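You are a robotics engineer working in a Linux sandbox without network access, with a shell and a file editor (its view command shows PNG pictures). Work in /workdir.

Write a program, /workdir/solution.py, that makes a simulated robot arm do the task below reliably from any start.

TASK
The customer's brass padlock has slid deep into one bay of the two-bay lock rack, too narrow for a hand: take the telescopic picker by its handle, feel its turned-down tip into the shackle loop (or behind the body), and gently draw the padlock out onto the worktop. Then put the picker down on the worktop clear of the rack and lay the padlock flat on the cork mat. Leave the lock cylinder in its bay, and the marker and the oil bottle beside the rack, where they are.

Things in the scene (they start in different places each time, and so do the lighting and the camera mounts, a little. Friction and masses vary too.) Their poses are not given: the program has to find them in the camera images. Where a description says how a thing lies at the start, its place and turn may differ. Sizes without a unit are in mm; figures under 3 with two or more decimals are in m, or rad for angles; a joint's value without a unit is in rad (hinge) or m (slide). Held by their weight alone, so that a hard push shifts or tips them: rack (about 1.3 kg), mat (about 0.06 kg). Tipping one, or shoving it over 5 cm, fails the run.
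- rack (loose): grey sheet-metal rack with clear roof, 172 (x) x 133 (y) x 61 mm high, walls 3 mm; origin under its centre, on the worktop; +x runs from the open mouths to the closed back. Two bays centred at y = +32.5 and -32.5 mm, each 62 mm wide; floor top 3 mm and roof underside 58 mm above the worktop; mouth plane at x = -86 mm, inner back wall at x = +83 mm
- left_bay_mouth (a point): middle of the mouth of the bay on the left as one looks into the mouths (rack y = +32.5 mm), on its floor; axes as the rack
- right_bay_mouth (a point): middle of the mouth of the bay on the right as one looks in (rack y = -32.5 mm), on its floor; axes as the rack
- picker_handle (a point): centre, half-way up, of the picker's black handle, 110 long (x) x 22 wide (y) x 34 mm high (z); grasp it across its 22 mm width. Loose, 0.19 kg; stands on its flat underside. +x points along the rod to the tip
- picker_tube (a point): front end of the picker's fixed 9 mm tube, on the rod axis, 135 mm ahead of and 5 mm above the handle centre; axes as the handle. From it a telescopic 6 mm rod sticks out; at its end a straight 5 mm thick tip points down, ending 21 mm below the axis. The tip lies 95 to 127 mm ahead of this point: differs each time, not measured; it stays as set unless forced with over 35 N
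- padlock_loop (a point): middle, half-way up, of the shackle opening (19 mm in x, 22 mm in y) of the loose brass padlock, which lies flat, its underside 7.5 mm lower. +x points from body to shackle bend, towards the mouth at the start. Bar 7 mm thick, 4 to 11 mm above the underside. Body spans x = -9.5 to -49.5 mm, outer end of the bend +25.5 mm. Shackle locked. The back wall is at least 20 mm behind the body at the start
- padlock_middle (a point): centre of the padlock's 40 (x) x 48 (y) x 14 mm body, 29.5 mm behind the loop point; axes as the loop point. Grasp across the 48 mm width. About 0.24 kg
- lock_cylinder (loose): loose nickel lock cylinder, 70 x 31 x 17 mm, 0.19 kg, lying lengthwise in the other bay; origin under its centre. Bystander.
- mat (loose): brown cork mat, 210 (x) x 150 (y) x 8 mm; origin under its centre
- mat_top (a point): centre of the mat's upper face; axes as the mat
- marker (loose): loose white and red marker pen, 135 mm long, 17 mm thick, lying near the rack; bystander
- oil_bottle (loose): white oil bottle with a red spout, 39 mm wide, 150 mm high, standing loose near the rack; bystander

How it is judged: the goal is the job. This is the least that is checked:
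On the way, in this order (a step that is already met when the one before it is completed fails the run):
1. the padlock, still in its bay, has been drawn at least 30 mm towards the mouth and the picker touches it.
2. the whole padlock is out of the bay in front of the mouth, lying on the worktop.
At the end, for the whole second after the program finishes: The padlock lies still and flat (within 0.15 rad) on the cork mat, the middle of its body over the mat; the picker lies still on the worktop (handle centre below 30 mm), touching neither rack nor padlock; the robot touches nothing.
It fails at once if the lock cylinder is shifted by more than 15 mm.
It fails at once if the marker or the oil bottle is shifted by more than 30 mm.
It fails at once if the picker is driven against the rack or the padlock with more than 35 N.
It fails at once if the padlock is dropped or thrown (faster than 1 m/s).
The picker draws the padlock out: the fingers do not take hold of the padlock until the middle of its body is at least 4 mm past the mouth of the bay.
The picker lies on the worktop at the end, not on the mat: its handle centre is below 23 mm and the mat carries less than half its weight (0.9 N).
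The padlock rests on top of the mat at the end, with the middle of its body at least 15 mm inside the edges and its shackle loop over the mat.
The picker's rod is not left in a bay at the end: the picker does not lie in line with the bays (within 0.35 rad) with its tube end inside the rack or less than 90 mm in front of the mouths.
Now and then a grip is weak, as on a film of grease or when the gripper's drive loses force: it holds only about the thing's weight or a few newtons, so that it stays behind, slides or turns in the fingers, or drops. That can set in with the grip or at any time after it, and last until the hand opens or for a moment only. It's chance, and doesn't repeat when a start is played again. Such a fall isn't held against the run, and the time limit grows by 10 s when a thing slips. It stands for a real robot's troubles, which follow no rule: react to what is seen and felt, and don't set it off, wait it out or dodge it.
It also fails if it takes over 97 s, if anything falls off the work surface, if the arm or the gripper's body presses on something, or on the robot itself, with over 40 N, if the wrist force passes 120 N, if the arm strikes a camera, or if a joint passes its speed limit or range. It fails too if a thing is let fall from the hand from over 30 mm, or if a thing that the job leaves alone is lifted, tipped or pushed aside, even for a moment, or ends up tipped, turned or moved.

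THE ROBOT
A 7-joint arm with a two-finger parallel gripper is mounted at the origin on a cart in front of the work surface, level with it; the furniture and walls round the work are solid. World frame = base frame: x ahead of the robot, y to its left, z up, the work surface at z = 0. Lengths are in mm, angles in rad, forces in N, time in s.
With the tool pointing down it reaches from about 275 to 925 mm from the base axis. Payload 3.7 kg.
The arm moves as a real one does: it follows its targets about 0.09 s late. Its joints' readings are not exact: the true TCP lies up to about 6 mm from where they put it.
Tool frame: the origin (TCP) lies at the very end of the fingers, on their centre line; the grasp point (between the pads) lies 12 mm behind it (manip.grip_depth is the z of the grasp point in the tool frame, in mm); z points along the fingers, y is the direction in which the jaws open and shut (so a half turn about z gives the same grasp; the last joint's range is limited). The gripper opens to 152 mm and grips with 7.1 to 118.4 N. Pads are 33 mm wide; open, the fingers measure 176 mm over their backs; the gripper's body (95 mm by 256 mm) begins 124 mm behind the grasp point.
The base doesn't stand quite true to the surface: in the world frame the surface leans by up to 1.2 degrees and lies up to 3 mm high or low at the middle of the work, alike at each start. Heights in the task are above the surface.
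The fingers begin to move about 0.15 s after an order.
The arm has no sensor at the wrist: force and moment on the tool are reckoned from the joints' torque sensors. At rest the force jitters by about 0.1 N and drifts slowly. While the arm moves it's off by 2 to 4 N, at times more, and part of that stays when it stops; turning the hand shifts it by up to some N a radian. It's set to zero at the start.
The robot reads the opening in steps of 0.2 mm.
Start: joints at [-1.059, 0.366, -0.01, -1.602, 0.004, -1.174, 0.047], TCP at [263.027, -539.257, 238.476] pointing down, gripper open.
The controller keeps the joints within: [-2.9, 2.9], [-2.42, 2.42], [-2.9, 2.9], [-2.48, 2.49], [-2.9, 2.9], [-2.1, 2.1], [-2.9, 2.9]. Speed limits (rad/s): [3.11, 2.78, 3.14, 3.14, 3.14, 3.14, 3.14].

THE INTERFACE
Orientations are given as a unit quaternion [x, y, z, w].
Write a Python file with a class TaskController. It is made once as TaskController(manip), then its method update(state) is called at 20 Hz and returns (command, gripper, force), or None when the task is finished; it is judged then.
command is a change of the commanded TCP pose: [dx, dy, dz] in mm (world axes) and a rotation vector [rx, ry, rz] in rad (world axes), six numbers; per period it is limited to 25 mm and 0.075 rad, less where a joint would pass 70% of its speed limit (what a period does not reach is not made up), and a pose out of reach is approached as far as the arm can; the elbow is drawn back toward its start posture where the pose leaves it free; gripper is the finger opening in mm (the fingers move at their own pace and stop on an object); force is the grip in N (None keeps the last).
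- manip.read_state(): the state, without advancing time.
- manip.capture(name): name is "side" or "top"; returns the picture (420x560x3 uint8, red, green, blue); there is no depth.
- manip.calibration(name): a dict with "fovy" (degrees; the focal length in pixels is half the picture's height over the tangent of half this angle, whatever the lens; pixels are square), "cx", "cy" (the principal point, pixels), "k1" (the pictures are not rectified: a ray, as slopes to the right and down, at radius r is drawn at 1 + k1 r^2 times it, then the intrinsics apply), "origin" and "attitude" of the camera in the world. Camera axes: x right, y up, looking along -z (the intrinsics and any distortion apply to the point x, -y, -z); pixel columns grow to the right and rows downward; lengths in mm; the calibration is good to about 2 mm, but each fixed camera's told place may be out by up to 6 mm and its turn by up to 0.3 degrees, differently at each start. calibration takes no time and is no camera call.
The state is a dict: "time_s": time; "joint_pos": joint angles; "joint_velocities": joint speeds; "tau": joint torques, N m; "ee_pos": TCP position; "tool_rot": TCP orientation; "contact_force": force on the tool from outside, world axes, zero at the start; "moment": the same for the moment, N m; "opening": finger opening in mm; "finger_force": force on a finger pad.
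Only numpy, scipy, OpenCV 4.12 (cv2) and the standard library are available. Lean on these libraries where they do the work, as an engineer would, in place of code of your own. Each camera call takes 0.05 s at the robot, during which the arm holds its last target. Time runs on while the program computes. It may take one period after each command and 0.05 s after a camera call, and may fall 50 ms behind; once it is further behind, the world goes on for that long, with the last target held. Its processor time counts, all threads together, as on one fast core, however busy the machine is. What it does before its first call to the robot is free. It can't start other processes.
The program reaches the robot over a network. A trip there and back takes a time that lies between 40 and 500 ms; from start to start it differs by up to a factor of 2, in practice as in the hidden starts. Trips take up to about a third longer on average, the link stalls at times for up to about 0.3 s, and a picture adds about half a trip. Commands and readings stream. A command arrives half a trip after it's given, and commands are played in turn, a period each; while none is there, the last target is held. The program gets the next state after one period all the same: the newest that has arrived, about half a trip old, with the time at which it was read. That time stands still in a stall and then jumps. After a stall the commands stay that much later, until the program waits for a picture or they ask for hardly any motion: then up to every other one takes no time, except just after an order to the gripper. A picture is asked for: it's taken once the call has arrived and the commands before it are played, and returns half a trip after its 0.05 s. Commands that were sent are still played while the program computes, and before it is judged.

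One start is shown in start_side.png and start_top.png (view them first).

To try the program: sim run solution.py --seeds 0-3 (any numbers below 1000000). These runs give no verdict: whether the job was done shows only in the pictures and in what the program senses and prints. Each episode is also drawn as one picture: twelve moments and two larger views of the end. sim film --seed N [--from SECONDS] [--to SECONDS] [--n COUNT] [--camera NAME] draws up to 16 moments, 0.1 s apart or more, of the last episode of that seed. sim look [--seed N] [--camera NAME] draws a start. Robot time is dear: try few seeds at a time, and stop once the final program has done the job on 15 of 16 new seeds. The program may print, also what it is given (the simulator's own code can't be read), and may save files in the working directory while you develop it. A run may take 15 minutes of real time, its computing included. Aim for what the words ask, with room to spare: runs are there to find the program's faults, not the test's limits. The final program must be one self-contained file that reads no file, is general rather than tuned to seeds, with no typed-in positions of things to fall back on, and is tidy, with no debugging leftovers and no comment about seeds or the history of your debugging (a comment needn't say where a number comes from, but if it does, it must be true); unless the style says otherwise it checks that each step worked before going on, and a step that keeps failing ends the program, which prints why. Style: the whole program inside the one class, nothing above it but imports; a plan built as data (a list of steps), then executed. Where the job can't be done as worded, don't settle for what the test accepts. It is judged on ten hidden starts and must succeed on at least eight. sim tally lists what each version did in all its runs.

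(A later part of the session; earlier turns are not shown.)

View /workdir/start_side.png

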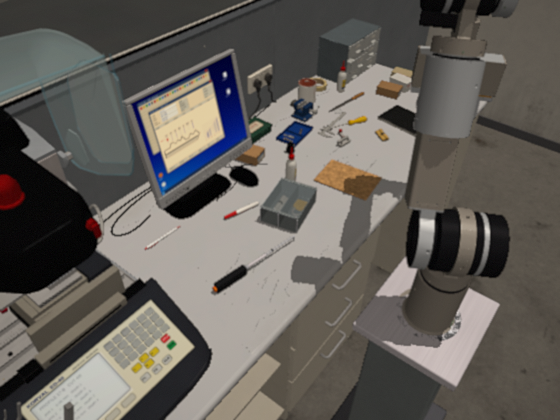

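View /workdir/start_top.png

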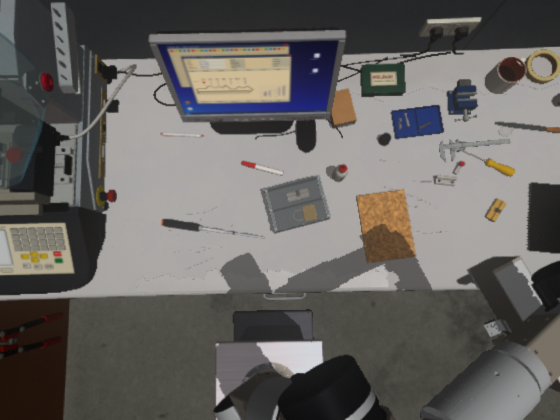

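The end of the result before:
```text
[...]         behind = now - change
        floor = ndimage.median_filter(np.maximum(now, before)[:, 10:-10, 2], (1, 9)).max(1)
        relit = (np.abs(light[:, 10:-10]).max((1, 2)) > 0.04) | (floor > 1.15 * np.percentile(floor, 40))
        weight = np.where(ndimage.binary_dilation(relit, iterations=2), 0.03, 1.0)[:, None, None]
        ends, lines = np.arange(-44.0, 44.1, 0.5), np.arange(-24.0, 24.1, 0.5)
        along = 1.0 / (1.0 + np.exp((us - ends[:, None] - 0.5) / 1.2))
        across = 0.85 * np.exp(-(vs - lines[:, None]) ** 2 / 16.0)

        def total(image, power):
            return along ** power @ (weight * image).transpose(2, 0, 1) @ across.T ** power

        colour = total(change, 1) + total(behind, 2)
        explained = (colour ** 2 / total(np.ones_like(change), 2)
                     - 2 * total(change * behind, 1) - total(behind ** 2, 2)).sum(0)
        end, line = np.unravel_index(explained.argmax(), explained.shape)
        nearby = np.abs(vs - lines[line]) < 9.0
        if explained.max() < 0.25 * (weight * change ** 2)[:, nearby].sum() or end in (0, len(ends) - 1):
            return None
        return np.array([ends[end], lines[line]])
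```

```bash
cd /workdir && cat solution.py
```

```bash
cd /workdir && cat tail.py inject.py; cat solution.py tail.py inject.py > dev.py; sim run dev.py --seeds 5
```

```text
import cv2
import numpy as np
from scipy import ndimage, optimize
from scipy.spatial.transform import Rotation


class TaskController:
    """Draws the padlock out of its bay with the picker and lays it on the mat.

    Units are mm, rad, N and s. A hand pose is [x, y, z, yaw, pitch, roll], a thing's
    pose is (xy, yaw). Steps and motions are generators that yield one command per period;
    a step returns None if it worked and otherwise says what went wrong.
    """

    PERIOD = 0.05
    HOME = (263.027, -539.257, 238.476)     # the arm's target at the start
    ATTEMPTS = 3                        # failures of one step that end the program
    BENCH = (296.0, 790.0, -570.0, 560.0)   # part of the worktop searched: x, then y limits
    LOWEST = -18.0                      # the worktop cannot be lower than this
    CELL = 2.0                          # size of a map cell
    WRIST_RANGE = 2.6                   # share of the last joint's range that is planned with

    # Keep-out zones round the fixed furniture, each as its lowest and highest (x, y).
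    MACHINE_FOOT = (((440.0, 497.0), (1e3, 1e3)), ((0.0, 512.0), (1e3, 1e3)))  # for the picker
    MACHINE_DESK = ((420.0, 490.0), (1e3, 1e3))     # for the gripper's body
    MONITOR = ((815.0, -300.0), (1e3, 260.0))       # for the gripper's body
    MACHINE_HOOD = ((530.0, 480.0), (1e3, 1e3))     # for the wrist

    RACK_X, RACK_Y, RACK_TOP, BAY_Y, FLOOR = 86.0, 66.5, 61.0, 32.5, 3.0
    LOOP = 29.5                         # padlock: from the body's middle to the loop's
    MAT_TOP = 8.0
    TIP = 246.0                         # picker: from the handle's middle to the tip, on average
    BUTT = 62.0                         # picker: from the handle's middle to its rear end

    HOLD = 25.0                         # the handle is held this far ahead of its middle
    LEVER = TIP - HOLD                  # from the hand to the tip, until that is measured
    HOLD_HEIGHT = 5.0                   # of the fingertips over the worktop, at the handle
    NOSE_DOWN = 0.04                    # pitch that makes the tip the picker's lowest point
    CARRY = 17.0                        # height of the tip when the picker is carried
    HOVER = 23.0                        # height of the tip between padlock and roof
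    TIP_TOUCH = 0.35                    # N m of wrist moment that count as a touch of the tip
    TIP_STIFFNESS = 0.3                 # N m of wrist moment per mm that the tip is pressed down

    def __init__(self, manip):
        cv2.setNumThreads(1)
        self.manip = manip
        self.camera = manip.calibration("top")
        self.state = manip.read_state()
        yaw = Rotation.from_quat(self.state["tool_rot"]).as_euler("xyz")[2]
        self.pose = np.r_[self.HOME, yaw, 0.0, 0.0]     # commanded hand pose
        self.opening, self.grip = 60.0, 40.0
        self.rack = self.mat = self.padlock = self.picker = None
        self.clutter = None             # map of the things that stay where they are
        self.has_picker = False
        self.flip = 0.0                 # picker heading less hand yaw: a multiple of pi
        self.reach = 0.0                # from the hand to the tip
        self.shift = np.zeros(2)        # where the camera sees a point less where the arm puts it
        self.ground = 0.0               # hand height at which the fingertips meet the worktop
        self.grip_height = 0.0          # of the fingertips over the handle's underside
        self.tip_ground = 0.0           # tip level on the worktop in front of the mouth
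        self.tip_floor = 0.0            # tip level on the bay's floor inside the loop
        self.empty_bay = None           # picture taken before the rod goes in

        def always():
            return True

        def picker_needed():
            return self._in_rack() or not self._picker_clear()

        def picker_held():
            return self.has_picker

        def off_mat():
            return not self._on_mat()

        # Each entry: name, step, when it is needed, and how to back out if it fails.
        # After backing out, the plan starts again with a fresh look at the bench.
        self.plan = [
            ("survey the bench", self._survey, always, self._stand_back),
            ("take the picker", self._take_picker, picker_needed, self._let_go),
            ("bring the tip to the mouth", self._present_tip, self._in_rack, self._abandon_picker),
            ("feel for the worktop", self._feel_worktop, self._in_rack, self._abandon_picker),
            ("reach into the bay", self._reach_in, self._in_rack, self._abandon_picker),
            ("feel into the loop", self._feel_loop, self._in_rack, self._abandon_picker),
            ("draw the padlock out", self._draw_out, self._in_rack, self._abandon_picker),
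            ("put the picker down", self._park_picker, picker_held, self._let_go),
            ("take the padlock", self._take_padlock, off_mat, self._let_go),
            ("lay the padlock on the mat", self._lay_padlock, off_mat, self._let_go),
            ("check the result", self._check_result, always, self._stand_back),
        ]
        self.commands = self._execute()

    def update(self, state):
        self.state = state
        return next(self.commands, None)

    def _execute(self):
        failures = [0] * len(self.plan)
        index = 0
        while index < len(self.plan):
            name, step, needed, back_out = self.plan[index]
            problem = (yield from step()) if needed() else None
            if problem is None:
                index += 1
                continue
            failures[index] += 1
            print(f"{self.state['time_s']:.1f} s: could not {name}: {problem}")
            yield from back_out()
            if failures[index] >= self.ATTEMPTS:
                print(f"Stopped: '{name}' failed {self.ATTEMPTS} times, last because {problem}.")
                return
            index = 0
        print(f"{self.state['time_s']:.1f} s: the padlock is on the mat and the picker is down.")

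    # ------------------------------------------------------------------ steps

    def _survey(self):
        yield from self._wait(self.PERIOD)
        picture = self._look()
        if self.rack is None:
            self.mat = self._find_mat(picture)
            if self.mat is None:
                return "the mat is not in sight"
            brass = self._find_brass(picture)
            self.rack = None if brass is None else self._find_rack(picture, brass)
            if self.rack is None:
                return "no rack with a padlock in it is in sight"
            self.padlock = (brass, self.rack[1] + np.pi)
        if not self._update_padlock(picture):
            return "the padlock is not in sight"
        self.picker = self._find_picker(picture)
        if self.picker is None:
            return "the picker is not in sight"
        if self.clutter is None:
            self.clutter = self._map_clutter(picture)

    def _take_picker(self):
        handle, heading = self.picker
        hand = handle + self.HOLD * self._unit(heading)
        self.reach = self.LEVER
        start = (hand + self.reach * self._unit(heading), heading)
        goal = self._staging() if self._in_rack() else self._parking(start)
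        self.flip = self._route(start, goal, np.pi * np.arange(-2, 3))[2]
        self.opening = 76.0
        # Next to the machine the hand leans away from it; the pads turn the picker to suit.
        yaw = heading - self.flip
        gap = self._gap(self._body_outline(hand, yaw), self.MACHINE_DESK).min()
        roll = np.interp(gap, [-35.0, 10.0], [0.22, 0.0]) * np.sign(np.cos(yaw))
        yield from self._travel(hand - self.shift, 10.0 + self._finger_dip(roll), yaw, roll)
        if not (yield from self._find_ground(self.HOLD_HEIGHT)):
            return "the fingers did not find the worktop"
        width = yield from self._close(90.0)
        if self._picker_lost():
            return f"the fingers closed to {width:.0f} mm, not on the 22 mm handle"
        self.has_picker = True
        self.grip_height = self.state["ee_pos"][2] - self.ground
        self.tip_ground = self.state["ee_pos"][2] - 1.0
        yield from self._lift_tip(self.CARRY)
        if self._picker_lost():
            return "the picker stayed behind"

    def _present_tip(self):
        if not (yield from self._carry_picker(self._staging())):
            return "the picker slipped from the fingers"

    def _feel_worktop(self):
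        """Finds the tip's height, and proves that the grip can bear a push on the tip."""
        yield from self._settle()
        tip, heading, _ = self._tip()
        for _ in range(2):
            start, width = self._tip()[2], self.state["opening"]
            level = yield from self._lower_tip(self.tip_ground - 9.0)
            if level is None or level > start - 2.0:
                return "the tip did not meet the worktop where it should; the picker has slipped"
            self.tip_ground = level
            yield from self._move_tip(tip, heading, level + self.HOVER, 120.0)
            yield from self._settle()
            if abs(self.state["opening"] - width) < 1.0:    # else the push has reseated the handle
                break
        self.empty_bay = self._look()
        if not self._update_padlock(self.empty_bay):
            return "the padlock is not in sight"

    def _reach_in(self):
        """Puts the tip under the clear roof, where the camera can measure the rod."""
        loop = self._to_local(self.rack, self._loop())
        level = self.tip_ground + self.HOVER
        for deeper in (0.0, 18.0):
            inside = self._to_world(self.rack, [max(loop[0] - 5.0, 75.0 - self.RACK_X) + deeper, self._bay()])
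            heading = self._free_heading(inside, 0.15)[0]
            if not (yield from self._move_tip(inside, heading, level, 80.0, self._bump_guard(7.0))):
                return "the picker slipped or met something on the way in"
            yield from self._settle()
            if self._sight_tip():
                return None
        return "the rod is not to be seen in the bay"

    def _feel_loop(self):
        heading, hover = self._tip()[1], self.tip_ground + self.HOVER
        for offset in ([4.0, 0.0], [10.0, 0.0], [-2.0, 0.0]):
            aim = self._to_world(self.padlock, np.add([self.LOOP, 0.0], offset))
            yield from self._move_tip(aim, heading, hover, 60.0)
            yield from self._settle()
            level = yield from self._lower_tip(self.tip_ground - 5.0)
            if level is None:
                return "the tip felt nothing; the picker has slipped"
            if level < self.tip_ground + self.FLOOR + 7.0:
                self.tip_floor = level
                self.tip_ground = min(self.tip_ground, level - self.FLOOR)
                return None
            yield from self._move_tip(aim, heading, hover, 60.0)
        return "the tip keeps landing on top of the padlock"

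    def _draw_out(self):
        """The tip skims the bay's floor, then drops to the worktop before the padlock tips."""
        tip, heading, _ = self._tip()
        start, bay = self._to_local(self.rack, tip), self._bay()
        depth = start[0] + self.RACK_X
        inwards = bay - 10.0 * np.sign(bay)
        for drawn in (100.0, 94.0, 88.0):
            last_heading, room = self._free_heading(self._to_world(self.rack, [-self.RACK_X - drawn, inwards]))
            if room > 28.0:
                break
        step_down = self.tip_ground + self.FLOOR
        poses = []
        for out in np.linspace(-depth, drawn, 60):
            share = (out + depth) / (drawn + depth)
            across = np.interp(out, [min(-depth, -1.0), 0.0, 45.0, drawn], [start[1], bay, bay, inwards])
            level = np.interp(out, [min(-depth, -1.0), 0.0, 4.0, 16.0],
                              [self.tip_floor + 0.5, step_down + 0.5, step_down + 0.5, self.tip_ground - 0.3])
            level = level if depth > 0 else min(level, self.tip_floor)
            point = self._to_world(self.rack, [-self.RACK_X - out, across])
            poses.append(self._hand_pose(point, heading + share * self._wrap(last_heading - heading), level))
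        if not (yield from self._follow(poses, 55.0, self._bump_guard(14.0))):
            return "the padlock jammed or the picker slipped"
        yield from self._settle()
        tip, heading, _ = self._tip()
        slack = tip + 6.0 * self._unit(self.rack[1])
        yield from self._follow([self._hand_pose(slack, heading, self.tip_ground + level)
                                 for level in (2.0, self.HOVER)], 60.0)
        yield from self._settle()
        if not self._update_padlock(self._look()):
            return "the padlock is not in sight"
        if self._in_rack():
            return "the padlock is not clear of the mouth"

    def _park_picker(self):
        before = self.padlock[0]
        if not (yield from self._carry_picker(self._parking(self._tip()[:2]))):
            return "the picker slipped from the fingers"
        yield from self._set_picker_down(slipped=False)
        if not self._update_padlock(self._look()):
            return "the padlock is not in sight"
        if np.linalg.norm(self.padlock[0] - before) > 15.0:
            return "the tip dragged the padlock along"

    def _take_padlock(self):
        self.opening = 68.0
        fingers = np.array([[x, y] for x in (-17.0, 17.0) for y in (-46.0, 46.0)])

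        def room(offset):
            return self._rack_gap(self._to_world(self.padlock, fingers + offset)).min()

        offset = max(([4.0, y] for y in (0.0, -3.0, 3.0, -6.0, 6.0)), key=lambda o: min(room(o), 15.0))
        if room(offset) < 4.0:
            return "it lies too near the rack for the fingers"
        hand = self._to_world(self.padlock, offset) - self.shift
        bearings = [self._bearing(hand), self._bearing(self.mat[0])]
        yaws = self.padlock[1] + np.pi * np.arange(-4, 5)
        yaw = min(yaws, key=lambda y: abs(y - self.pose[3])
                  + 100.0 * (np.abs(np.subtract(bearings, y)).max() > self.WRIST_RANGE - 0.3))
        yield from self._travel(hand, self.ground + 19.0, yaw)
        if not (yield from self._find_ground(2.0)):
            return "the fingers did not find the worktop"
        width = yield from self._close(50.0)
        if abs(width - 48.0) > 3.0:
            return f"the fingers closed to {width:.0f} mm, not on the 48 mm body"
        lifted = yield from self._go_to_height(self.pose[2] + 24.0, 100.0, self._padlock_lost)
        yield from self._settle()
        if not lifted or self._padlock_slipping():
            return "the grip does not hold the padlock"

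    def _lay_padlock(self):
        """Carries it low, round the rack, and lays it down with the jaws along the mat."""
        across = self.mat[1] + np.pi / 2
        yaw = across + np.pi * np.round((self.pose[3] - across) / np.pi)
        if abs(self._bearing(self.mat[0]) - yaw) > self.WRIST_RANGE:
< truncated lines 288-666 >
...nalg.norm(self.state["ee_pos"] - self.pose[:3]) < 2.0
                    and np.abs(self.state["joint_velocities"]).max() < 0.03)

        yield from self._wait(0.2)
        yield from self._wait_for(resting, 0.8)

    def _travel(self, point, height, yaw, roll=0.0):
        """Goes up, round the base and down at the point.

        The way is high over the things round the rack, and low by the machine's hood.
        """
        first = [np.linalg.norm(self.pose[:2]), self._bearing(self.pose[:2]), self.pose[3], self.pose[5]]
        last = [np.linalg.norm(point), self._bearing(point), yaw, roll]
        poses = []
        for radius, bearing, turn, lean in np.linspace(first, last, 20):
            spot = radius * self._unit(bearing)
            cruise = np.interp(spot[1], [0.0, 200.0], [175.0, 85.0])
            poses.append(np.r_[spot, cruise, turn, 0.0, lean])
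        poses[0][2] = max(poses[0][2], self.pose[2])
        yield from self._follow(poses + [np.r_[point, max(height, 85.0), yaw, 0.0, roll]], 420.0)
        if height < 85.0:
            yield from self._wait_for(lambda: np.linalg.norm(self.state["ee_pos"][:2] - point) < 5.0, 1.0)
            yield from self._go_to_height(height, 200.0)
        yield from self._settle()

    def _lower(self, signal, threshold, lowest, lead):
        """Creeps down until a signal rises or the hand is pressed, then eases off.

        Gives the state at that moment and the signal's rise, or None if nothing was met.
        The command is kept within a lead of the last reading, which bounds the push however
        late the link is.
        """
        history, seen = [], None
        while self.pose[2] > lowest:
            state = self.state
            fresh, seen, height = state["time_s"] != seen, state["time_s"], state["ee_pos"][2]
            if fresh:
                history.append(signal(state))
            rise = history[-1] - np.median(history[:-3][-20:] or history[:1])
            if rise > threshold or self._pressed():
                yield self._command(np.r_[self.pose[:2], height + 0.8, self.pose[3:]])
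                return state, rise
            step = np.clip(lead - (height - self.pose[2]), 0.06 * fresh, 0.5)
            yield self._command(self.pose - [0, 0, step, 0, 0, 0])
        return None

    def _pressed(self):
        return self.state["contact_force"][2] > 11.0

    def _lower_hand(self):
        """Lowers the hand until it, or what it holds, stands on something; gives its height then."""
        met = yield from self._lower(lambda state: state["contact_force"][2], 4.5, self.LOWEST, 1.7)
        return None if met is None else met[0]["ee_pos"][2]

    def _finger_dip(self, roll):
        """How far the lower fingertip of the open, rolled hand is below the TCP."""
        return (self.opening / 2 + 8.0) * abs(np.sin(roll))

    def _find_ground(self, height):
        """Touches the worktop with the open fingers and goes to a height above it.

        The joints stick when they reverse, so the hand first lifts well clear.
        """
        level = yield from self._lower_hand()
        if level is None:
            return False
        self.ground = level - self._finger_dip(self.pose[5])
        yield from self._go_to_height(level + 11.0, 150.0)
        if not (yield from self._wait_for(lambda: self.state["ee_pos"][2] > level + 3.0, 2.0)):
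            return False
        target = max(self.ground + height, level + 2.0)
        yield from self._go_to_height(target, 40.0)
        yield from self._wait(0.15)
        yield from self._wait_for(lambda: abs(self.state["ee_pos"][2] - target) < 1.5, 1.2)
        return True

    def _close(self, force):
        """Closes the fingers and gives the opening at which they stop."""
        self.opening, self.grip = 0.0, force
        widths = {}

        def stopped():
            widths[self.state["time_s"]] = self.state["opening"]
            recent = list(widths.values())[-4:]
            return len(recent) == 4 and np.ptp(recent) < 0.5 and recent[0] < 55.0

        yield from self._wait_for(stopped, 2.0)
        return self.state["opening"]

    def _release(self, opening):
        """Opens the fingers and lifts them off whatever they stand on."""
        self.opening, self.grip, self.has_picker = opening, 40.0, False
        yield from self._wait(0.25)
        yield from self._go_to_height(self.pose[2] + 15.0, 120.0)
        yield from self._wait_for(lambda: self.state["opening"] > opening - 4.0, 1.5)

    # ----------------------------------------------------------------- vision

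    def _look(self):
        """Picture from above, scaled so that the worktop is neutral and of brightness 1."""
        picture = self.manip.capture("top").astype(np.float32)
        self.state = self.manip.read_state()
        sample = self._overview(picture, 0.0, 10.0).reshape(-1, 3)
        rank = np.argsort(sample.sum(1))
        return picture / np.median(sample[rank[len(rank) // 2:]], axis=0).astype(np.float32)

    def _patch(self, picture, pose, xs, ys, z):
        """Resamples the picture on a level grid at a height, with rows along the pose's x."""
        flat = self._to_world(pose, np.stack(np.meshgrid(xs, ys, indexing="ij"), -1))
        rays = np.dstack([flat, np.full(flat.shape[:2], z)]) - self.camera["origin"]
        local = rays @ Rotation.from_quat(self.camera["attitude"]).as_matrix()
        slope = local[..., :2] * [1.0, -1.0] / -local[..., 2:]
        focal = picture.shape[0] / 2 / np.tan(np.radians(self.camera["fovy"]) / 2)
        bend = 1.0 + self.camera["k1"] * (slope ** 2).sum(-1, keepdims=True)
        pixels = slope * bend * focal + [self.camera["cx"], self.camera["cy"]]
        return cv2.remap(picture, pixels.astype(np.float32), None, cv2.INTER_LINEAR,
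                         borderMode=cv2.BORDER_REPLICATE)

    def _overview(self, picture, z, cell=CELL):
        x0, x1, y0, y1 = self.BENCH
        return self._patch(picture, (np.zeros(2), 0.0), np.arange(x0, x1, cell), np.arange(y0, y1, cell), z)

    @staticmethod
    def _tints(patch):
        """Brightness, and red and green over blue, which shadows hardly change."""
        red, green, blue = cv2.split(patch)
        grey = (red + green + blue) / 3
        return grey, (red - blue) / (grey + 0.1), (green - blue) / (grey + 0.1)

    def _rectangles(self, mask, length, width, tolerance):
        """Size error and pose of each blob in a map that is about the given size."""
        mask = cv2.morphologyEx(mask.astype(np.uint8), cv2.MORPH_OPEN, np.ones((3, 3), np.uint8))
        for contour in cv2.findContours(mask, cv2.RETR_LIST, cv2.CHAIN_APPROX_SIMPLE)[0]:
            points = contour[:, 0, ::-1] * self.CELL + self.BENCH[::2]
            centre, (a, b), angle = cv2.minAreaRect(points.astype(np.float32))
            error = abs(max(a, b) + self.CELL - length) + abs(min(a, b) + self.CELL - width)
            if error < tolerance:
                yield error, (np.array(centre), np.radians(angle + 90.0 * (b > a)))

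    def _find_mat(self, picture):
        warm = self._tints(self._overview(picture, self.MAT_TOP))[1]
        found = [item for least in (0.25, 0.4) for item in self._rectangles(warm > least, 210.0, 150.0, 40.0)]
        return min(found, key=lambda item: item[0])[1] if found else None

    def _find_picker(self, picture):
        """The dark handle with an orange cap at one end; the rod leaves by the other."""
        grey = self._tints(self._overview(picture, 28.0))[0]
        found = []
        for darkest in np.arange(0.14, 0.7, 0.06):
            for error, (centre, yaw) in self._rectangles(grey < darkest, 109.0, 23.0, 24.0):
                for heading in (yaw, yaw + np.pi):
                    cap = self._patch(picture, (centre, heading), np.arange(-66.0, -49.0, 2.0),
                                      np.arange(-6.0, 7.0, 2.0), 24.0)
                    red, yellow = (tint.mean() for tint in self._tints(cap)[1:])
                    if red > 0.12 and yellow > 0.1 * red:
                        found.append((error, (centre, self._wrap(heading))))
        return min(found, key=lambda item: item[0])[1] if found else None

    def _brassiness(self, patch):
        _, warm, yellow = self._tints(patch)
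        return np.minimum(yellow / 0.22, (yellow - 0.5 * warm) / 0.03).clip(0.0, 1.0)

    def _find_brass(self, picture):
        """Middle of the largest patch of brass; the mat is searched only if there is none elsewhere."""
        brass = self._brassiness(self._overview(picture, 15.0))
        brass[:, int(self._cells(self.MACHINE_HOOD[0])[1]):] = 0.0
        mat = np.zeros(brass.shape, np.uint8)
        self._paint(mat, self.mat, (-112.0, 112.0), 82.0)
        for area in (1 - mat, mat):
            cover = cv2.GaussianBlur(cv2.blur(brass * area, (21, 21)), (0, 0), 2.0)
            if cover.max() > 0.4:
                return np.array(np.unravel_index(cover.argmax(), cover.shape)) * self.CELL + self.BENCH[::2]
        return None

    def _update_padlock(self, picture):
        """Fits the padlock's outline; its yaw is sought near the last known one, and square to that."""
        near = self._find_brass(picture)
        if near is None:
            return False
        grid = np.arange(-60.0, 61.0, self.CELL)
        points = np.stack(np.meshgrid(grid, grid, indexing="ij"), -1).reshape(-1, 2)
        patch = self._patch(picture, (near, 0.0), grid, grid, 15.0)
        x, y = self._to_local(self.rack, near + points).T
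        if np.abs(self._to_local(self.rack, near)).max() < 60.0:
            seen, yaws = self._tints(patch)[2].ravel(), [0.0]
        else:
            seen, yaws = self._brassiness(patch).ravel(), [0.0, np.pi / 4, -np.pi / 4, np.pi / 2]
        under_rim = (np.abs(x + self.RACK_X - 5.0) < 11.0) & (np.abs(y) < self.RACK_Y)
        keep = ~under_rim & (np.linalg.norm(points, axis=1) < 60.0)
        points, seen = points[keep], seen[keep]

        def misfit(guess):
            u, v = self._to_local((guess[:2], guess[2]), points).T
            a, b = np.abs(u) - 16.0, np.abs(v) - 20.0
            edge = np.hypot(a.clip(0), b.clip(0)) + np.maximum(a, b).clip(max=0) - 4.0
            body = 1.0 / (1.0 + np.exp(edge / 1.2))
            bar = np.hypot((u - 37.0).clip(0), v) - 14.5
            model = np.c_[np.ones_like(u), body, np.exp(-bar ** 2 / 14.0) * (u > 0) * (1.0 - body)]
            return model @ np.linalg.solve(model.T @ model, model.T @ seen) - seen

        fits = [optimize.least_squares(misfit, [0.0, 0.0, self.padlock[1] + yaw], x_scale=[1.0, 1.0, 0.03],
                                       max_nfev=10, ftol=1e-3) for yaw in yaws]
        best = min(fits, key=lambda fit: fit.cost).x
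        turn = self._wrap(2 * (best[2] - self.padlock[1])) / 2
        self.padlock = (near + best[:2], self.padlock[1] + turn)
        return True

    def _find_rack(self, picture, padlock):
        """Matches the rack's outline, bright rims and dark divider round the padlock."""
        grid = np.arange(-170.0, 171.0, self.CELL)
        grey, warm, _ = self._tints(self._patch(picture, (padlock, 0.0), grid, grid, self.RACK_TOP))
        layers = (6.0 * warm.clip(-0.08, 0.0), np.log(grey.clip(0.2, 1.0)))
        u, v = np.meshgrid(np.arange(-100.0, 101.0, self.CELL), np.arange(-84.0, 85.0, self.CELL), indexing="ij")
        origin = self.camera["origin"]
        parallax = (origin[:2] - padlock) * self.RACK_TOP / origin[2] / 2
        pivot = (len(grid) // 2,) * 2

        def edge(distance):
            return distance * np.exp(-distance ** 2 / 18.0)

        def match(yaw):
            lean = self._axes(yaw) @ parallax
            ends = np.abs(u - lean[0]) - self.RACK_X - abs(lean[0])
            sides = np.abs(v - lean[1]) - self.RACK_Y - abs(lean[1])
            middle = ((v - lean[1]) / 3.0) ** 2
            rims = edge(np.abs(u) - 77.0) * (np.abs(v) < 60.0)
            walls = (edge(sides) + 1.5 * (middle - 1.0) * np.exp(-middle / 2)) * (np.abs(u) < 72.0)
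            turn = cv2.getRotationMatrix2D(pivot, -np.degrees(yaw), 1.0)
            score = sum(cv2.matchTemplate(cv2.warpAffine(layer, turn, layer.shape, borderMode=cv2.BORDER_REPLICATE),
                                          template.astype(np.float32), cv2.TM_CCORR)
                        for layer, template in zip(layers, (edge(np.maximum(ends, sides)), rims + walls)))
            peak = np.array(np.unravel_index(score.argmax(), score.shape))
            return score.max(), yaw, peak * self.CELL + grid[0] - [u.min(), v.min()]

        coarse = max(map(match, np.arange(0.0, np.pi, 0.07)), key=lambda item: item[0])[1]
        score, yaw, offset = max(map(match, coarse + np.arange(-0.05, 0.051, 0.01)), key=lambda item: item[0])
        if score < 200.0 or abs(abs(offset[1]) - self.BAY_Y) > 12.0:
            return None
        # The padlock lies deep, so the closed back is the end nearer to it.
        return self._to_world((padlock, yaw), offset), self._wrap(yaw + np.pi * (offset[0] > 0))

    def _find_tip(self, picture, guess, heading):
        """Offset of the tip from a guess, along and across the rod, or None.

        A thin bar of one colour is fitted to what has changed since the bay was empty.
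        Rows that are sunlit, or in which the light has changed, count for little.
        """
        depth = self._to_local(self.rack, guess)[0] + self.RACK_X
        us, vs = np.arange(max(18.0 - depth, -66.0), 54.0, 1.5), np.arange(-33.0, 33.1, 1.5)
        now, before = (self._patch(image, (guess, heading), us, vs, self.HOVER + 21.0)
                       for image in (picture, self.empty_bay))
        change = now - before * np.median(now / before.clip(0.05), axis=(0, 1))
        light = ndimage.median_filter(change, (1, 15, 1))
        change = (change - light).clip(-0.15, 0.15)
        behind = now - change
        floor = ndimage.median_filter(np.maximum(now, before)[:, 10:-10, 2], (1, 9)).max(1)
        relit = (np.abs(light[:, 10:-10]).max((1, 2)) > 0.04) | (floor > 1.15 * np.percentile(floor, 40))
        weight = np.where(ndimage.binary_dilation(relit, iterations=2), 0.03, 1.0)[:, None, None]
        ends, lines = np.arange(-44.0, 44.1, 0.5), np.arange(-24.0, 24.1, 0.5)
        along = 1.0 / (1.0 + np.exp((us - ends[:, None] - 0.5) / 1.2))
        across = 0.85 * np.exp(-(vs - lines[:, None]) ** 2 / 16.0)

        def total(image, power):
            return along ** power @ (weight * image).transpose(2, 0, 1) @ across.T ** power

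        colour = total(change, 1) + total(behind, 2)
        explained = (colour ** 2 / total(np.ones_like(change), 2)
                     - 2 * total(change * behind, 1) - total(behind ** 2, 2)).sum(0)
        end, line = np.unravel_index(explained.argmax(), explained.shape)
        nearby = np.abs(vs - lines[line]) < 9.0
        if explained.max() < 0.25 * (weight * change ** 2)[:, nearby].sum() or end in (0, len(ends) - 1):
            return None
        return np.array([ends[end], lines[line]])
```

```text

import pickle, time
_Base = TaskController
class TaskController(_Base):
    def __init__(s, m):
        s.log=[]; s.pics=[]; s.tag=''
        cap=m.capture
        class M:
            def __getattr__(_,k): return getattr(m,k)
            def capture(_,n):
                p=cap(n); s.pics.append((s.tag,s.state['time_s'],p)); return p
        super().__init__(M())
        def wrap(name,f):
            def g():
                s.tag=name; t=s.state['time_s']
                r=yield from f()
                print('%5.1f +%4.1f %-28s gnd %.1f tipg %.1f tipf %.1f open %.1f reach %.1f shift %s pad %s'%(s.state['time_s'],s.state['time_s']-t,name,s.ground,s.tip_ground,s.tip_floor,s.state['opening'],s.reach,s.shift.round(1),None if s.padlock is None else (s._to_local(s.rack,s.padlock[0]).round(1).tolist(),round(float(s._wrap(s.padlock[1]-s.rack[1]-np.pi)),2))))
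                s.dump(); return r
            return g
        s.plan=[(n,wrap(n,f),c,wrap('back:'+b.__name__,b)) for n,f,c,b in s.plan]
    def update(s, st):
        try: r=super().update(st)
        except Exception:
            import traceback; traceback.print_exc(); print(traceback.format_exc()); r=None
        s.log.append(dict(st,q=None if s.pose is None else s.pose.copy(),tag=s.tag,flip=s.flip))
        if len(s.log)%5==0: s.dump()
        if r is None: print(s.dump(),'max j7 %.2f'%max(abs(l['joint_pos'][6]) for l in s.log))
        return r
    def dump(s):
        n='/workdir/logs/r_%d.pkl'%int(s.camera['origin'][0]*100)
        if not hasattr(s,'f'): s.f=open(n,'wb'); s.nl=s.np_=0
        pickle.dump(dict(log=s.log[s.nl:],pics=s.pics[s.np_:],cal=s.camera,rack=s.rack,mat=s.mat,picker=s.picker),s.f); s.f.flush()
        s.nl=len(s.log); s.np_=len(s.pics)
        return n

_B2=TaskController
class TaskController(_B2):
    # fault injection: (step prefix, seconds into the step, duration, opening)
    FAULTS={38993:[('reach into',1.2,.5,32)],38970:[('draw the',1.2,.5,32)],37602:[('lay the',.9,.5,62)],39126:[('bring the',.5,.5,32),('take the padlock',99,0,0)],
            39102:[('put the picker',.1,.5,32)],36635:[('feel into',1.5,.4,30)]}
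    def update(s,st):
        r=super().update(st)
        if not hasattr(s,'seen'): s.seen={}
        s.seen.setdefault(s.tag,st['time_s'])
        for p,t,dur,o in s.FAULTS.get(int(s.camera['origin'][0]*100),[]):
            for k,t0 in s.seen.items():
                if r is not None and k.startswith(p) and t<=st['time_s']-t0<t+dur: r=(r[0],o,r[2])
        return r
seed 5: ran (86.79 s, 0.85 s of it while the program computed)
  peaks (forces smoothed over 0.04 s; joint_speed as a share of its limit): {'wrist_N': 28.96, 'joint_speed': 0.36}
  printed:
      0.4 + 0.4 survey the bench             gnd 0.0 tipg 0.0 tipf 0.0 open 115.1 reach 0.0 shift [0. 0.] pad ([15.9, 31.3], -0.06)
     10.4 +10.0 take the picker              gnd -4.1 tipg 0.1 tipf 0.0 open 21.6 reach 221.0 shift [0. 0.] pad ([15.9, 31.3], -0.06)
     13.5 + 3.2 bring the tip to the mouth   gnd -4.1 tipg 0.1 tipf 0.0 open 21.6 reach 221.0 shift [0. 0.] pad ([15.9, 31.3], -0.06)
     18.1 + 4.6 feel for the worktop         gnd -4.1 tipg 4.9 tipf 0.0 open 21.6 reach 221.0 shift [0. 0.] pad ([15.9, 31.3], -0.06)
     20.3 + 2.2 reach into the bay           gnd -4.1 tipg 4.9 tipf 0.0 open 21.6 reach 218.5 shift [-3.5  0. ] pad ([15.9, 31.3], -0.06)
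     22.5 + 2.2 feel into the loop           gnd -4.1 tipg 4.9 tipf 0.0 open 21.1 reach 218.5 shift [-3.5  0. ] pad ([15.9, 31.3], -0.06)
    22.5 s: could not feel into the loop: the tip felt nothing; the picker has slipped
     34.1 +11.6 back:_abandon_picker         gnd -4.1 tipg 4.9 tipf 0.0 open 62.0 reach 218.5 shift [-3.5  0. ] pad ([15.9, 31.3], -0.06)
     34.4 + 0.3 survey the bench             gnd -4.1 tipg 4.9 tipf 0.0 open 62.0 reach 218.5 shift [-3.5  0. ] pad ([15.9, 31.3], -0.06)
     46.3 +11.9 take the picker              gnd -5.0 tipg -1.6 tipf 0.0 open 21.6 reach 221.0 shift [-3.5  0. ] pad ([15.9, 31.3], -0.06)
     46.9 + 0.5 bring the tip to the mouth   gnd -5.0 tipg -1.6 tipf 0.0 open 21.6 reach 221.0 shift [-3.5  0. ] pad ([15.9, 31.3], -0.06)
     50.6 + 3.8 feel for the worktop         gnd -5.0 tipg -1.2 tipf 0.0 open 21.6 reach 221.0 shift [-3.5  0. ] pad ([15.9, 31.3], -0.06)
     52.8 + 2.2 reach into the bay           gnd -5.0 tipg -1.2 tipf 0.0 open 21.6 reach 214.5 shift [-4.5  0. ] pad ([15.9, 31.3], -0.06)
     56.2 + 3.4 feel into the loop           gnd -5.0 tipg -1.2 tipf 4.4 open 21.6 reach 214.5 shift [-4.5  0. ] pad ([15.9, 31.3], -0.06)
     60.9 + 4.6 draw the padlock out         gnd -5.0 tipg -1.2 tipf 4.4 open 21.6 reach 214.5 shift [-4.5  0. ] pad ([-138.6, 26.6], 0.11)
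     67.6 + 6.7 put the picker down          gnd -5.0 tipg -1.2 tipf 4.4 open 62.0 reach 214.5 shift [-4.5  0. ] pad ([-138.6, 26.6], 0.11)
     76.5 + 8.9 take the padlock             gnd -1.9 tipg -1.2 tipf 4.4 open 47.8 reach 214.5 shift [-4.5  0. ] pad ([-138.6, 26.6], 0.11)
     82.7 + 6.2 lay the padlock on the mat   gnd -1.9 tipg -1.2 tipf 4.4 open 67.9 reach 214.5 shift [-4.5  0. ] pad ([261.4, -22.3], -0.06)
     85.4 + 2.7 check the result             gnd -1.9 tipg -1.2 tipf 4.4 open 68.1 reach 214.5 shift [-4.5  0. ] pad ([276.3, -30.3], 0.88)
    85.4 s: the padlock is on the mat and the picker is down.
    /workdir/logs/r_36635.pkl max j7 2.05
seed 5 drawn, picture: /workdir/pics/film_37_5.png
1 run
```

```bash
cd /workdir && sed -n 283,670p solution.py
```

View /workdir/pics/film_37_5.png

```text
    def _lay_padlock(self):
        """Carries it low, round the rack, and lays it down with the jaws along the mat."""
        across = self.mat[1] + np.pi / 2
        yaw = across + np.pi * np.round((self.pose[3] - across) / np.pi)
        if abs(self._bearing(self.mat[0]) - yaw) > self.WRIST_RANGE:
            yaw += np.pi * np.sign(self._bearing(self.mat[0]) - yaw)
        shackle = self._unit(self.padlock[1] + yaw - self.pose[3])
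        spot = min((self._to_world(self.mat, [x, 0.0]) for x in (-25.0, 25.0)), key=np.linalg.norm)
        spot = spot - 10.0 * shackle
        poses = [np.r_[point - self.shift, self.pose[2:]] for point in self._corners()]
        poses.append(np.r_[spot - self.shift, self.pose[2], yaw, 0.0, 0.0])
        if not (yield from self._follow(poses, 280.0, self._padlock_slipping)):
            return "the grip on the padlock gave way"
        yield from self._settle()
        level = yield from self._lower_hand()
        if self._padlock_lost():
            return "the padlock slipped from the fingers"
        if level is None:
            return "the mat was not felt"
        self.padlock = (spot, np.arctan2(shackle[1], shackle[0]))
        yield from self._release(68.0)

    def _check_result(self):
        yield from self._stand_back()
        problem = yield from self._survey()
        if problem is not None:
            return problem
        if not self._on_mat():
            return "the padlock is not well on the mat"
        if not self._picker_clear():
            return "the picker is not clear of the rack and the padlock"

    # ------------------------------------------------------------ backing out

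    def _abandon_picker(self):
        """Takes the picker out of the bay and puts it down, for a fresh grip."""
        yield from self._go_to_height(self.pose[2] + 5.0, 100.0)
        yield from self._settle()
        if not self._picker_lost():
            yield from self._lift_tip(self.HOVER)
            if not self._picker_lost():
                yield from self._carry_picker(self._parking(self._tip()[:2]))
        yield from self._let_go()

    def _let_go(self):
        yield from self._settle()
        if self.has_picker and not self._picker_lost():
            yield from self._set_picker_down(slipped=True)
        else:
            if not self.has_picker and not self._padlock_lost():
                yield from self._lower_hand()
            if self.state["opening"] < 15.0:
                yield from self._go_to_height(self.pose[2] + 25.0, 150.0)
            yield from self._release(68.0)
        yield from self._stand_back()

    def _stand_back(self):
        """Swings the arm off the worktop, to the nearer side, out of the camera's way."""
        bearing = 1.2 if self.pose[1] > 100.0 else -1.2
        yaw = np.clip(self.pose[3], bearing - 2.2, bearing + 2.2)
        yield from self._travel(400.0 * self._unit(bearing), 130.0, yaw)

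    # --------------------------------------------------------- picker handling

    def _hand_pose(self, tip, heading, level, pitch=NOSE_DOWN, roll=0.0):
        """Hand pose that puts the tip at a point as the camera sees it, and at a level."""
        hand = tip - self.shift - self.reach * self._unit(heading)
        height = level + self.LEVER * pitch
        return np.r_[hand, height, heading - self.flip, pitch * np.cos(self.flip), roll]

    def _tip(self):
        """Commanded point, heading and level of the tip."""
        heading = self.pose[3] + self.flip
        level = self.pose[2] - self.LEVER * self.pose[4] * np.cos(self.flip)
        return self.pose[:2] + self.shift + self.reach * self._unit(heading), heading, level

    def _rod_axis(self, state):
        return Rotation.from_quat(state["tool_rot"]).apply([np.cos(self.flip), 0.0, 0.0])

    def _move_tip(self, tip, heading, level, speed, guard=None):
        here, now, height = self._tip()
        start = np.r_[here, now, height, self.pose[4] * np.cos(self.flip)]
        end = np.r_[tip, now + self._wrap(heading - now), level, self.NOSE_DOWN]
        poses = [self._hand_pose(way[:2], *way[2:]) for way in np.linspace(start, end, 10)]
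        return (yield from self._follow(poses, speed, guard))

    def _lift_tip(self, height):
        """Lifts the tip to a height at least, and draws it back if it is in a bay."""
        tip, heading, level = self._tip()
        yield from self._go_to_height(self.pose[2] + max(self.tip_ground + height - level, 0.0), 100.0)
        local = self._to_local(self.rack, tip)
        if (abs(local[0]) < self.RACK_X + 10.0 and abs(local[1]) < self.RACK_Y - 5.0
                and np.cos(heading - self.rack[1]) > 0.9):
            yield from self._settle()
            outside = self._to_world(self.rack, [-self.RACK_X - 50.0, np.sign(local[1]) * self.BAY_Y])
            yield from self._move_tip(outside, self._free_heading(outside)[0], self._tip()[2], 80.0,
                                      self._bump_guard(14.0))

    def _carry_picker(self, goal):
        tip, heading, level = self._tip()
        pitch = self.pose[4] * np.cos(self.flip)
        tips, headings, _ = self._route((tip, heading), goal, [self.flip])
        share = np.linspace(0.0, 1.0, len(tips))
        pitches = np.interp(share, [0.7, 1.0], [pitch, self.NOSE_DOWN])
        rolls = np.interp(share, [0.3, 0.8], [self.pose[5], 0.0])
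        poses = [self._hand_pose(t, h, level, p, r) for t, h, p, r in zip(tips, headings, pitches, rolls)]
        return (yield from self._follow(poses, 200.0, self._picker_lost))

    def _set_picker_down(self, slipped):
        """Holds the picker parallel to the worktop, lowers it onto it and opens the fingers.

        One that may have slipped hangs lower than is known, so it creeps all the way.
        """
        standing = self.ground + self.grip_height
        pitch = np.clip((standing - 1.0 - self.tip_ground) / self.reach, -0.04, 0.04)
        if slipped:
            pose = self.pose + [0, 0, 3.0, 0, 0, 0]
        else:
            pose = np.r_[self.pose[:2], standing + 14.0, self.pose[3], pitch * np.cos(self.flip), 0.0]
        yield from self._follow([pose], 80.0)
        yield from self._settle()
        yield from self._lower_hand()
        yield from self._release(62.0)

    def _lower_tip(self, lowest):
        """Lowers the picker until the tip is felt; gives the level of what it met, or None."""
        nose_up = np.r_[self._unit(self._tip()[1] - np.pi / 2), 0.0]
        met = yield from self._lower(lambda state: state["moment"] @ nose_up, self.TIP_TOUCH,
                                     lowest + self.LEVER * self.NOSE_DOWN, 3.0)
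        if met is None or met[1] < self.TIP_TOUCH or self._picker_lost():
            return None
        state, push = met
        return state["ee_pos"][2] + self.LEVER * self._rod_axis(state)[2] + push / self.TIP_STIFFNESS

    def _sight_tip(self):
        """Corrects the picker's reach and the camera's offset from the rod as seen in the bay."""
        picture = self._look()
        axis = self._rod_axis(self.state)
        heading = np.arctan2(axis[1], axis[0])
        guess = self.state["ee_pos"][:2] + self.shift + self.reach * self._unit(heading)
        error = self._find_tip(picture, guess, heading)
        if error is None:
            return False
        self.reach += error[0]
        self.shift = self.shift + error[1] * self._unit(heading + np.pi / 2)
        return True

    def _picker_lost(self):
        return not 20.5 < self.state["opening"] < 28.0

    def _padlock_lost(self):
        return abs(self.state["opening"] - 48.0) > 3.0

    def _padlock_slipping(self):
        return self._padlock_lost() or self.state["finger_force"] < 0.5 * self.grip

    def _bump_guard(self, limit):
        """Trips on a lost picker, a pressed hand, or a sideways force that lasts three periods."""
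        rest, loads = self.state["contact_force"][:2].copy(), [0.0]

        def guard():
            loads.append(np.linalg.norm(self.state["contact_force"][:2] - rest))
            return self._picker_lost() or self._pressed() or min(loads[-3:]) > limit

        return guard

    # ----------------------------------------------------------------- layout

    @staticmethod
    def _unit(angle):
        return np.stack([np.cos(angle), np.sin(angle)], -1)

    @staticmethod
    def _wrap(angle):
        return (angle + np.pi) % (2 * np.pi) - np.pi

    @staticmethod
    def _bearing(point):
        return np.arctan2(point[..., 1], point[..., 0])

    def _axes(self, yaw):
        return self._unit(np.array([yaw, yaw + np.pi / 2]))

    def _to_world(self, pose, local):
        return pose[0] + np.asarray(local) @ self._axes(pose[1])

    def _to_local(self, pose, point):
        return (point - pose[0]) @ self._axes(pose[1]).T

    def _loop(self):
        return self._to_world(self.padlock, [self.LOOP, 0.0])

    def _bay(self):
        return self.BAY_Y * np.sign(self._to_local(self.rack, self.padlock[0])[1])

    def _in_rack(self):
        """Whether the padlock is in its bay, or too near the mouth for the fingers."""
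        x, y = self._to_local(self.rack, self.padlock[0])
        return -self.RACK_X - 29.0 < x < self.RACK_X and abs(y) < self.RACK_Y

    def _on_mat(self):
        points = self._to_local(self.mat, np.array([self.padlock[0], self._loop()]))
        return bool((np.abs(points) < [[80.0, 50.0], [97.0, 67.0]]).all())

    def _rack_gap(self, points):
        return (np.abs(self._to_local(self.rack, points)) - [self.RACK_X, self.RACK_Y]).max(-1)

    def _picker_clear(self):
        line = self._to_world(self.picker, [[x, 0.0] for x in np.linspace(-self.BUTT, self.TIP, 30)])
        from_padlock = (np.abs(self._to_local(self.padlock, line) - [17.5, 0.0]) - [37.5, 24.0]).max(-1)
        return min(self._rack_gap(line).min(), from_padlock.min()) > 20.0

    def _corners(self):
        """Points by which the padlock passes the rack on the robot's side.

        Where the worktop allows, the lane leaves room to pick the padlock up again in it.
        """
        x = self._to_local(self.rack, self.padlock[0])[0]
        corners = []
        for stop in [x, self.RACK_X + 65.0] if x < self.RACK_X + 40.0 else []:
            for gap in np.arange(85.0, 50.0, -5.0):
                corner = self._to_world(self.rack, [stop, -self._towards_robot() * (self.RACK_Y + gap)])
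                if corner[0] > self.BENCH[0] + 55.0:
                    break
            corners.append(corner)
        return corners

    def _cells(self, points):
        """Map row and column of points in the world."""
        return (np.asarray(points) - self.BENCH[::2]) / self.CELL

    def _paint(self, mask, pose, x_range, half_width, value=1):
        corners = self._to_world(pose, [[x_range[0], -half_width], [x_range[1], -half_width],
                                        [x_range[1], half_width], [x_range[0], half_width]])
        cv2.fillConvexPoly(mask, np.round(self._cells(corners)[:, ::-1]).astype(np.int32), value)

    def _map_clutter(self, picture):
        mask = (self._tints(self._overview(picture, 40.0))[1] > 0.3).astype(np.uint8)
        self._paint(mask, self.picker, (-90.0, self.TIP), 22.0, 0)
        self._paint(mask, self.rack, (-self.RACK_X, self.RACK_X), self.RACK_Y)
        mask[[0, -1]] = 1
        for corner, _ in self.MACHINE_FOOT:
            row, column = self._cells(corner).clip(0).astype(int)
            mask[row:, column:] = 1
        return mask

    @staticmethod
    def _gap(points, zone):
        return np.maximum(zone[0] - points, points - zone[1]).max(-1)

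    def _body_outline(self, hands, yaws):
        """Points round the gripper's body, seen from above."""
        u, v = (a.reshape(-1, 1) for a in np.meshgrid([-48.0, 0.0, 48.0], np.linspace(-128.0, 128.0, 7)))
        along, across = (self._unit(yaws + turn)[..., None, :] for turn in (0.0, np.pi / 2))
        return hands[..., None, :] + u * along + v * across

    def _hand_room(self, hands, yaws):
        """Least gap between the furniture and the gripper's body or the wrist motor beside it."""
        outline = self._body_outline(hands, yaws)
        body = np.minimum(self._gap(outline, self.MACHINE_DESK), self._gap(outline, self.MONITOR)).min(-1)
        motor = hands + 100.0 * self._unit(self._bearing(hands) + np.pi / 2)
        return np.minimum(body, self._gap(motor, self.MACHINE_HOOD) - 40.0)

    def _room(self, tips, headings, lane=False, skip=0.0):
        """Room round the held picker and the hand, for any array of tip poses.

        It can count the padlock's lane to the mat as taken, and skip the front of the rod.
        """
        mask = self.clutter.copy()
        self._paint(mask, self.padlock, (-20.0, 55.0), 24.0)
        if lane and not self._in_rack():
            for corner in self._corners()[:1]:
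                way = corner - self.padlock[0]
                self._paint(mask, (self.padlock[0], self._bearing(way)), (0.0, np.linalg.norm(way)), 25.0)
        gaps = cv2.distanceTransform(1 - mask, cv2.DIST_L2, 5) * self.CELL
        along = np.linspace(-self.reach - self.HOLD - self.BUTT, -skip, 16)[:, None]
        points = tips[..., None, :] + along * self._unit(headings)[..., None, :]
        room = ndimage.map_coordinates(gaps, np.moveaxis(self._cells(points), -1, 0), order=1).min(-1)
        return np.minimum(room, 15.0 + self._hand_room(tips - self.reach * self._unit(headings), headings))

    def _towards_robot(self):
        """Sense of the turn about the tip that brings the handle nearer to the robot."""
        return -np.sign(self._to_local(self.rack, np.zeros(2))[1])

    def _free_heading(self, tip, most=0.75):
        """Heading nearest the bay's that leaves room for handle and hand, and that room."""
        swings = np.arange(0.0, most + 0.01, 0.05)
        headings = self.rack[1] + self._towards_robot() * swings
        room = self._room(tip, headings, skip=150.0)
        best = np.argmax(np.minimum(room, 35.0) - 10.0 * swings)
        return headings[best], room[best]

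    def _staging(self):
        """Tip pose in front of the padlock's bay, short of the shackle if that sticks out."""
        shackle = self._to_local(self.rack, self.padlock[0])[0] - 55.0
        tip = self._to_world(self.rack, [min(-self.RACK_X, shackle) - 52.0, self._bay()])
        return tip, self._free_heading(tip)[0]

    def _parking(self, start):
        """Nearest tip pose in front of the rack at which the picker is clear of everything."""
        x, y, turn = np.meshgrid(np.arange(50.0, 260.0, 15.0), np.arange(-210.0, 211.0, 15.0),
                                 np.linspace(-0.9, 0.9, 13))
        tips = self._to_world(self.rack, np.c_[-self.RACK_X - x.ravel(), y.ravel()])
        headings = self.rack[1] + turn.ravel()
        hands = tips - self.reach * self._unit(headings)
        cost = (np.linalg.norm(tips - start[0], axis=1) + 150.0 * np.abs(self._wrap(headings - start[1]))
                + 20.0 * (50.0 - self._room(tips, headings, lane=True)).clip(0)
                + 3.0 * (np.linalg.norm(hands, axis=1) - 660.0).clip(0))
        return tips[cost.argmin()], headings[cost.argmin()]

    def _route(self, start, goal, flips):
        """Slides the picker to a roomy spot, turns it there and slides it on to the goal.

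        Gives the tip points, the headings, and the one of the flips that suits the wrist.
        """
        half = (self.reach + self.HOLD + self.BUTT) / 2
        first, last = (tip - half * self._unit(heading) for tip, heading in (start, goal))
        share = np.linspace(0.0, 1.0, 31)
        leave, spin, arrive = (np.interp(share, span, [0.0, 1.0]) for span in ([0, 0.35], [0.2, 0.8], [0.65, 1]))
        grid = np.arange(-150.0, 151.0, 25.0)
        spots = (first + last) / 2 + np.stack(np.meshgrid(grid, grid), -1).reshape(-1, 1, 2)
        middles = first + leave[:, None] * (spots - first) + arrive[:, None] * (last - spots)
        lengths = np.linalg.norm(np.diff(middles, axis=1), axis=2).sum(1)
        short = self._wrap(goal[1] - start[1])
        options = []
        for turn in (short, short - np.copysign(2 * np.pi, short)):
            headings = start[1] + turn * spin
            tips = middles + half * self._unit(headings)
            squeeze = (45.0 - self._room(tips, headings)).clip(0)
            costs = (squeeze ** 2).sum(1) / 5.0 + lengths + 250.0 * abs(turn)
            best = tips[costs.argmin()]
            bearings = self._bearing(best - self.reach * self._unit(headings))
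            for flip in flips:
                wrist = np.abs(bearings - headings + flip).max()
                at_mat = abs(self._bearing(self.mat[0]) - headings[-1] + flip)
                penalty = 1e5 * max(wrist - self.WRIST_RANGE, 0.0) + 10.0 * at_mat
                options.append((costs.min() + penalty, best, headings, flip))
        return min(options, key=lambda option: option[0])[1:]

    # ----------------------------------------------------------------- motion

    def _command(self, pose):
        old, new = (Rotation.from_euler("xyz", [np.pi + p[5], p[4], p[3]]) for p in (self.pose, pose))
        change = np.r_[pose[:3] - self.pose[:3], (new * old.inv()).as_rotvec()]
        self.pose = np.array(pose)
        return change, self.opening, self.grip

    def _wait(self, seconds):
        for _ in range(round(seconds / self.PERIOD)):
            yield self._command(self.pose)

    def _wait_for(self, condition, seconds):
        """Holds still until the condition is met; gives False if the time runs out first."""
        end = self.state["time_s"] + seconds
        while not condition():
            if self.state["time_s"] > end:
                return False
            yield self._command(self.pose)
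        return True

    def _follow(self, poses, speed, guard=None):
        """Moves smoothly through the poses; gives False if the guard stopped it."""
        path = np.array([self.pose, *poses])
        legs = np.diff(path, axis=0)
        durations = np.max([np.linalg.norm(legs[:, :3], axis=1) / speed,
                            np.abs(legs[:, 3]) / 1.15, np.abs(legs[:, 4:]).max(1) / 0.3], axis=0)
        times = np.r_[0.0, np.cumsum(durations + 1e-6)]
        ramp = 3 + int(speed / 70.0)
        kernel = np.convolve(np.ones(ramp) / ramp, [0.5, 0.5])
        ticks = np.arange(1 - ramp, np.ceil(times[-1] / self.PERIOD) + ramp + 1) * self.PERIOD
        samples = [np.convolve(np.interp(ticks, times, axis), kernel, "valid") for axis in path.T]
        for pose in np.transpose(samples):
            if guard is not None and guard():
                return False
            yield self._command(pose)
        return True

    def _go_to_height(self, height, speed, guard=None):
        return (yield from self._follow([np.r_[self.pose[:2], height, self.pose[3:]]], speed, guard))

    def _settle(self):
        """Waits until the arm has caught up with its commands, but not for ever."""
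        def resting():
            return (np.linalg.norm(self.state["ee_pos"] - self.pose[:3]) < 2.0
                    and np.abs(self.state["joint_velocities"]).max() < 0.03)

        yield from self._wait(0.2)
        yield from self._wait_for(resting, 0.8)
```

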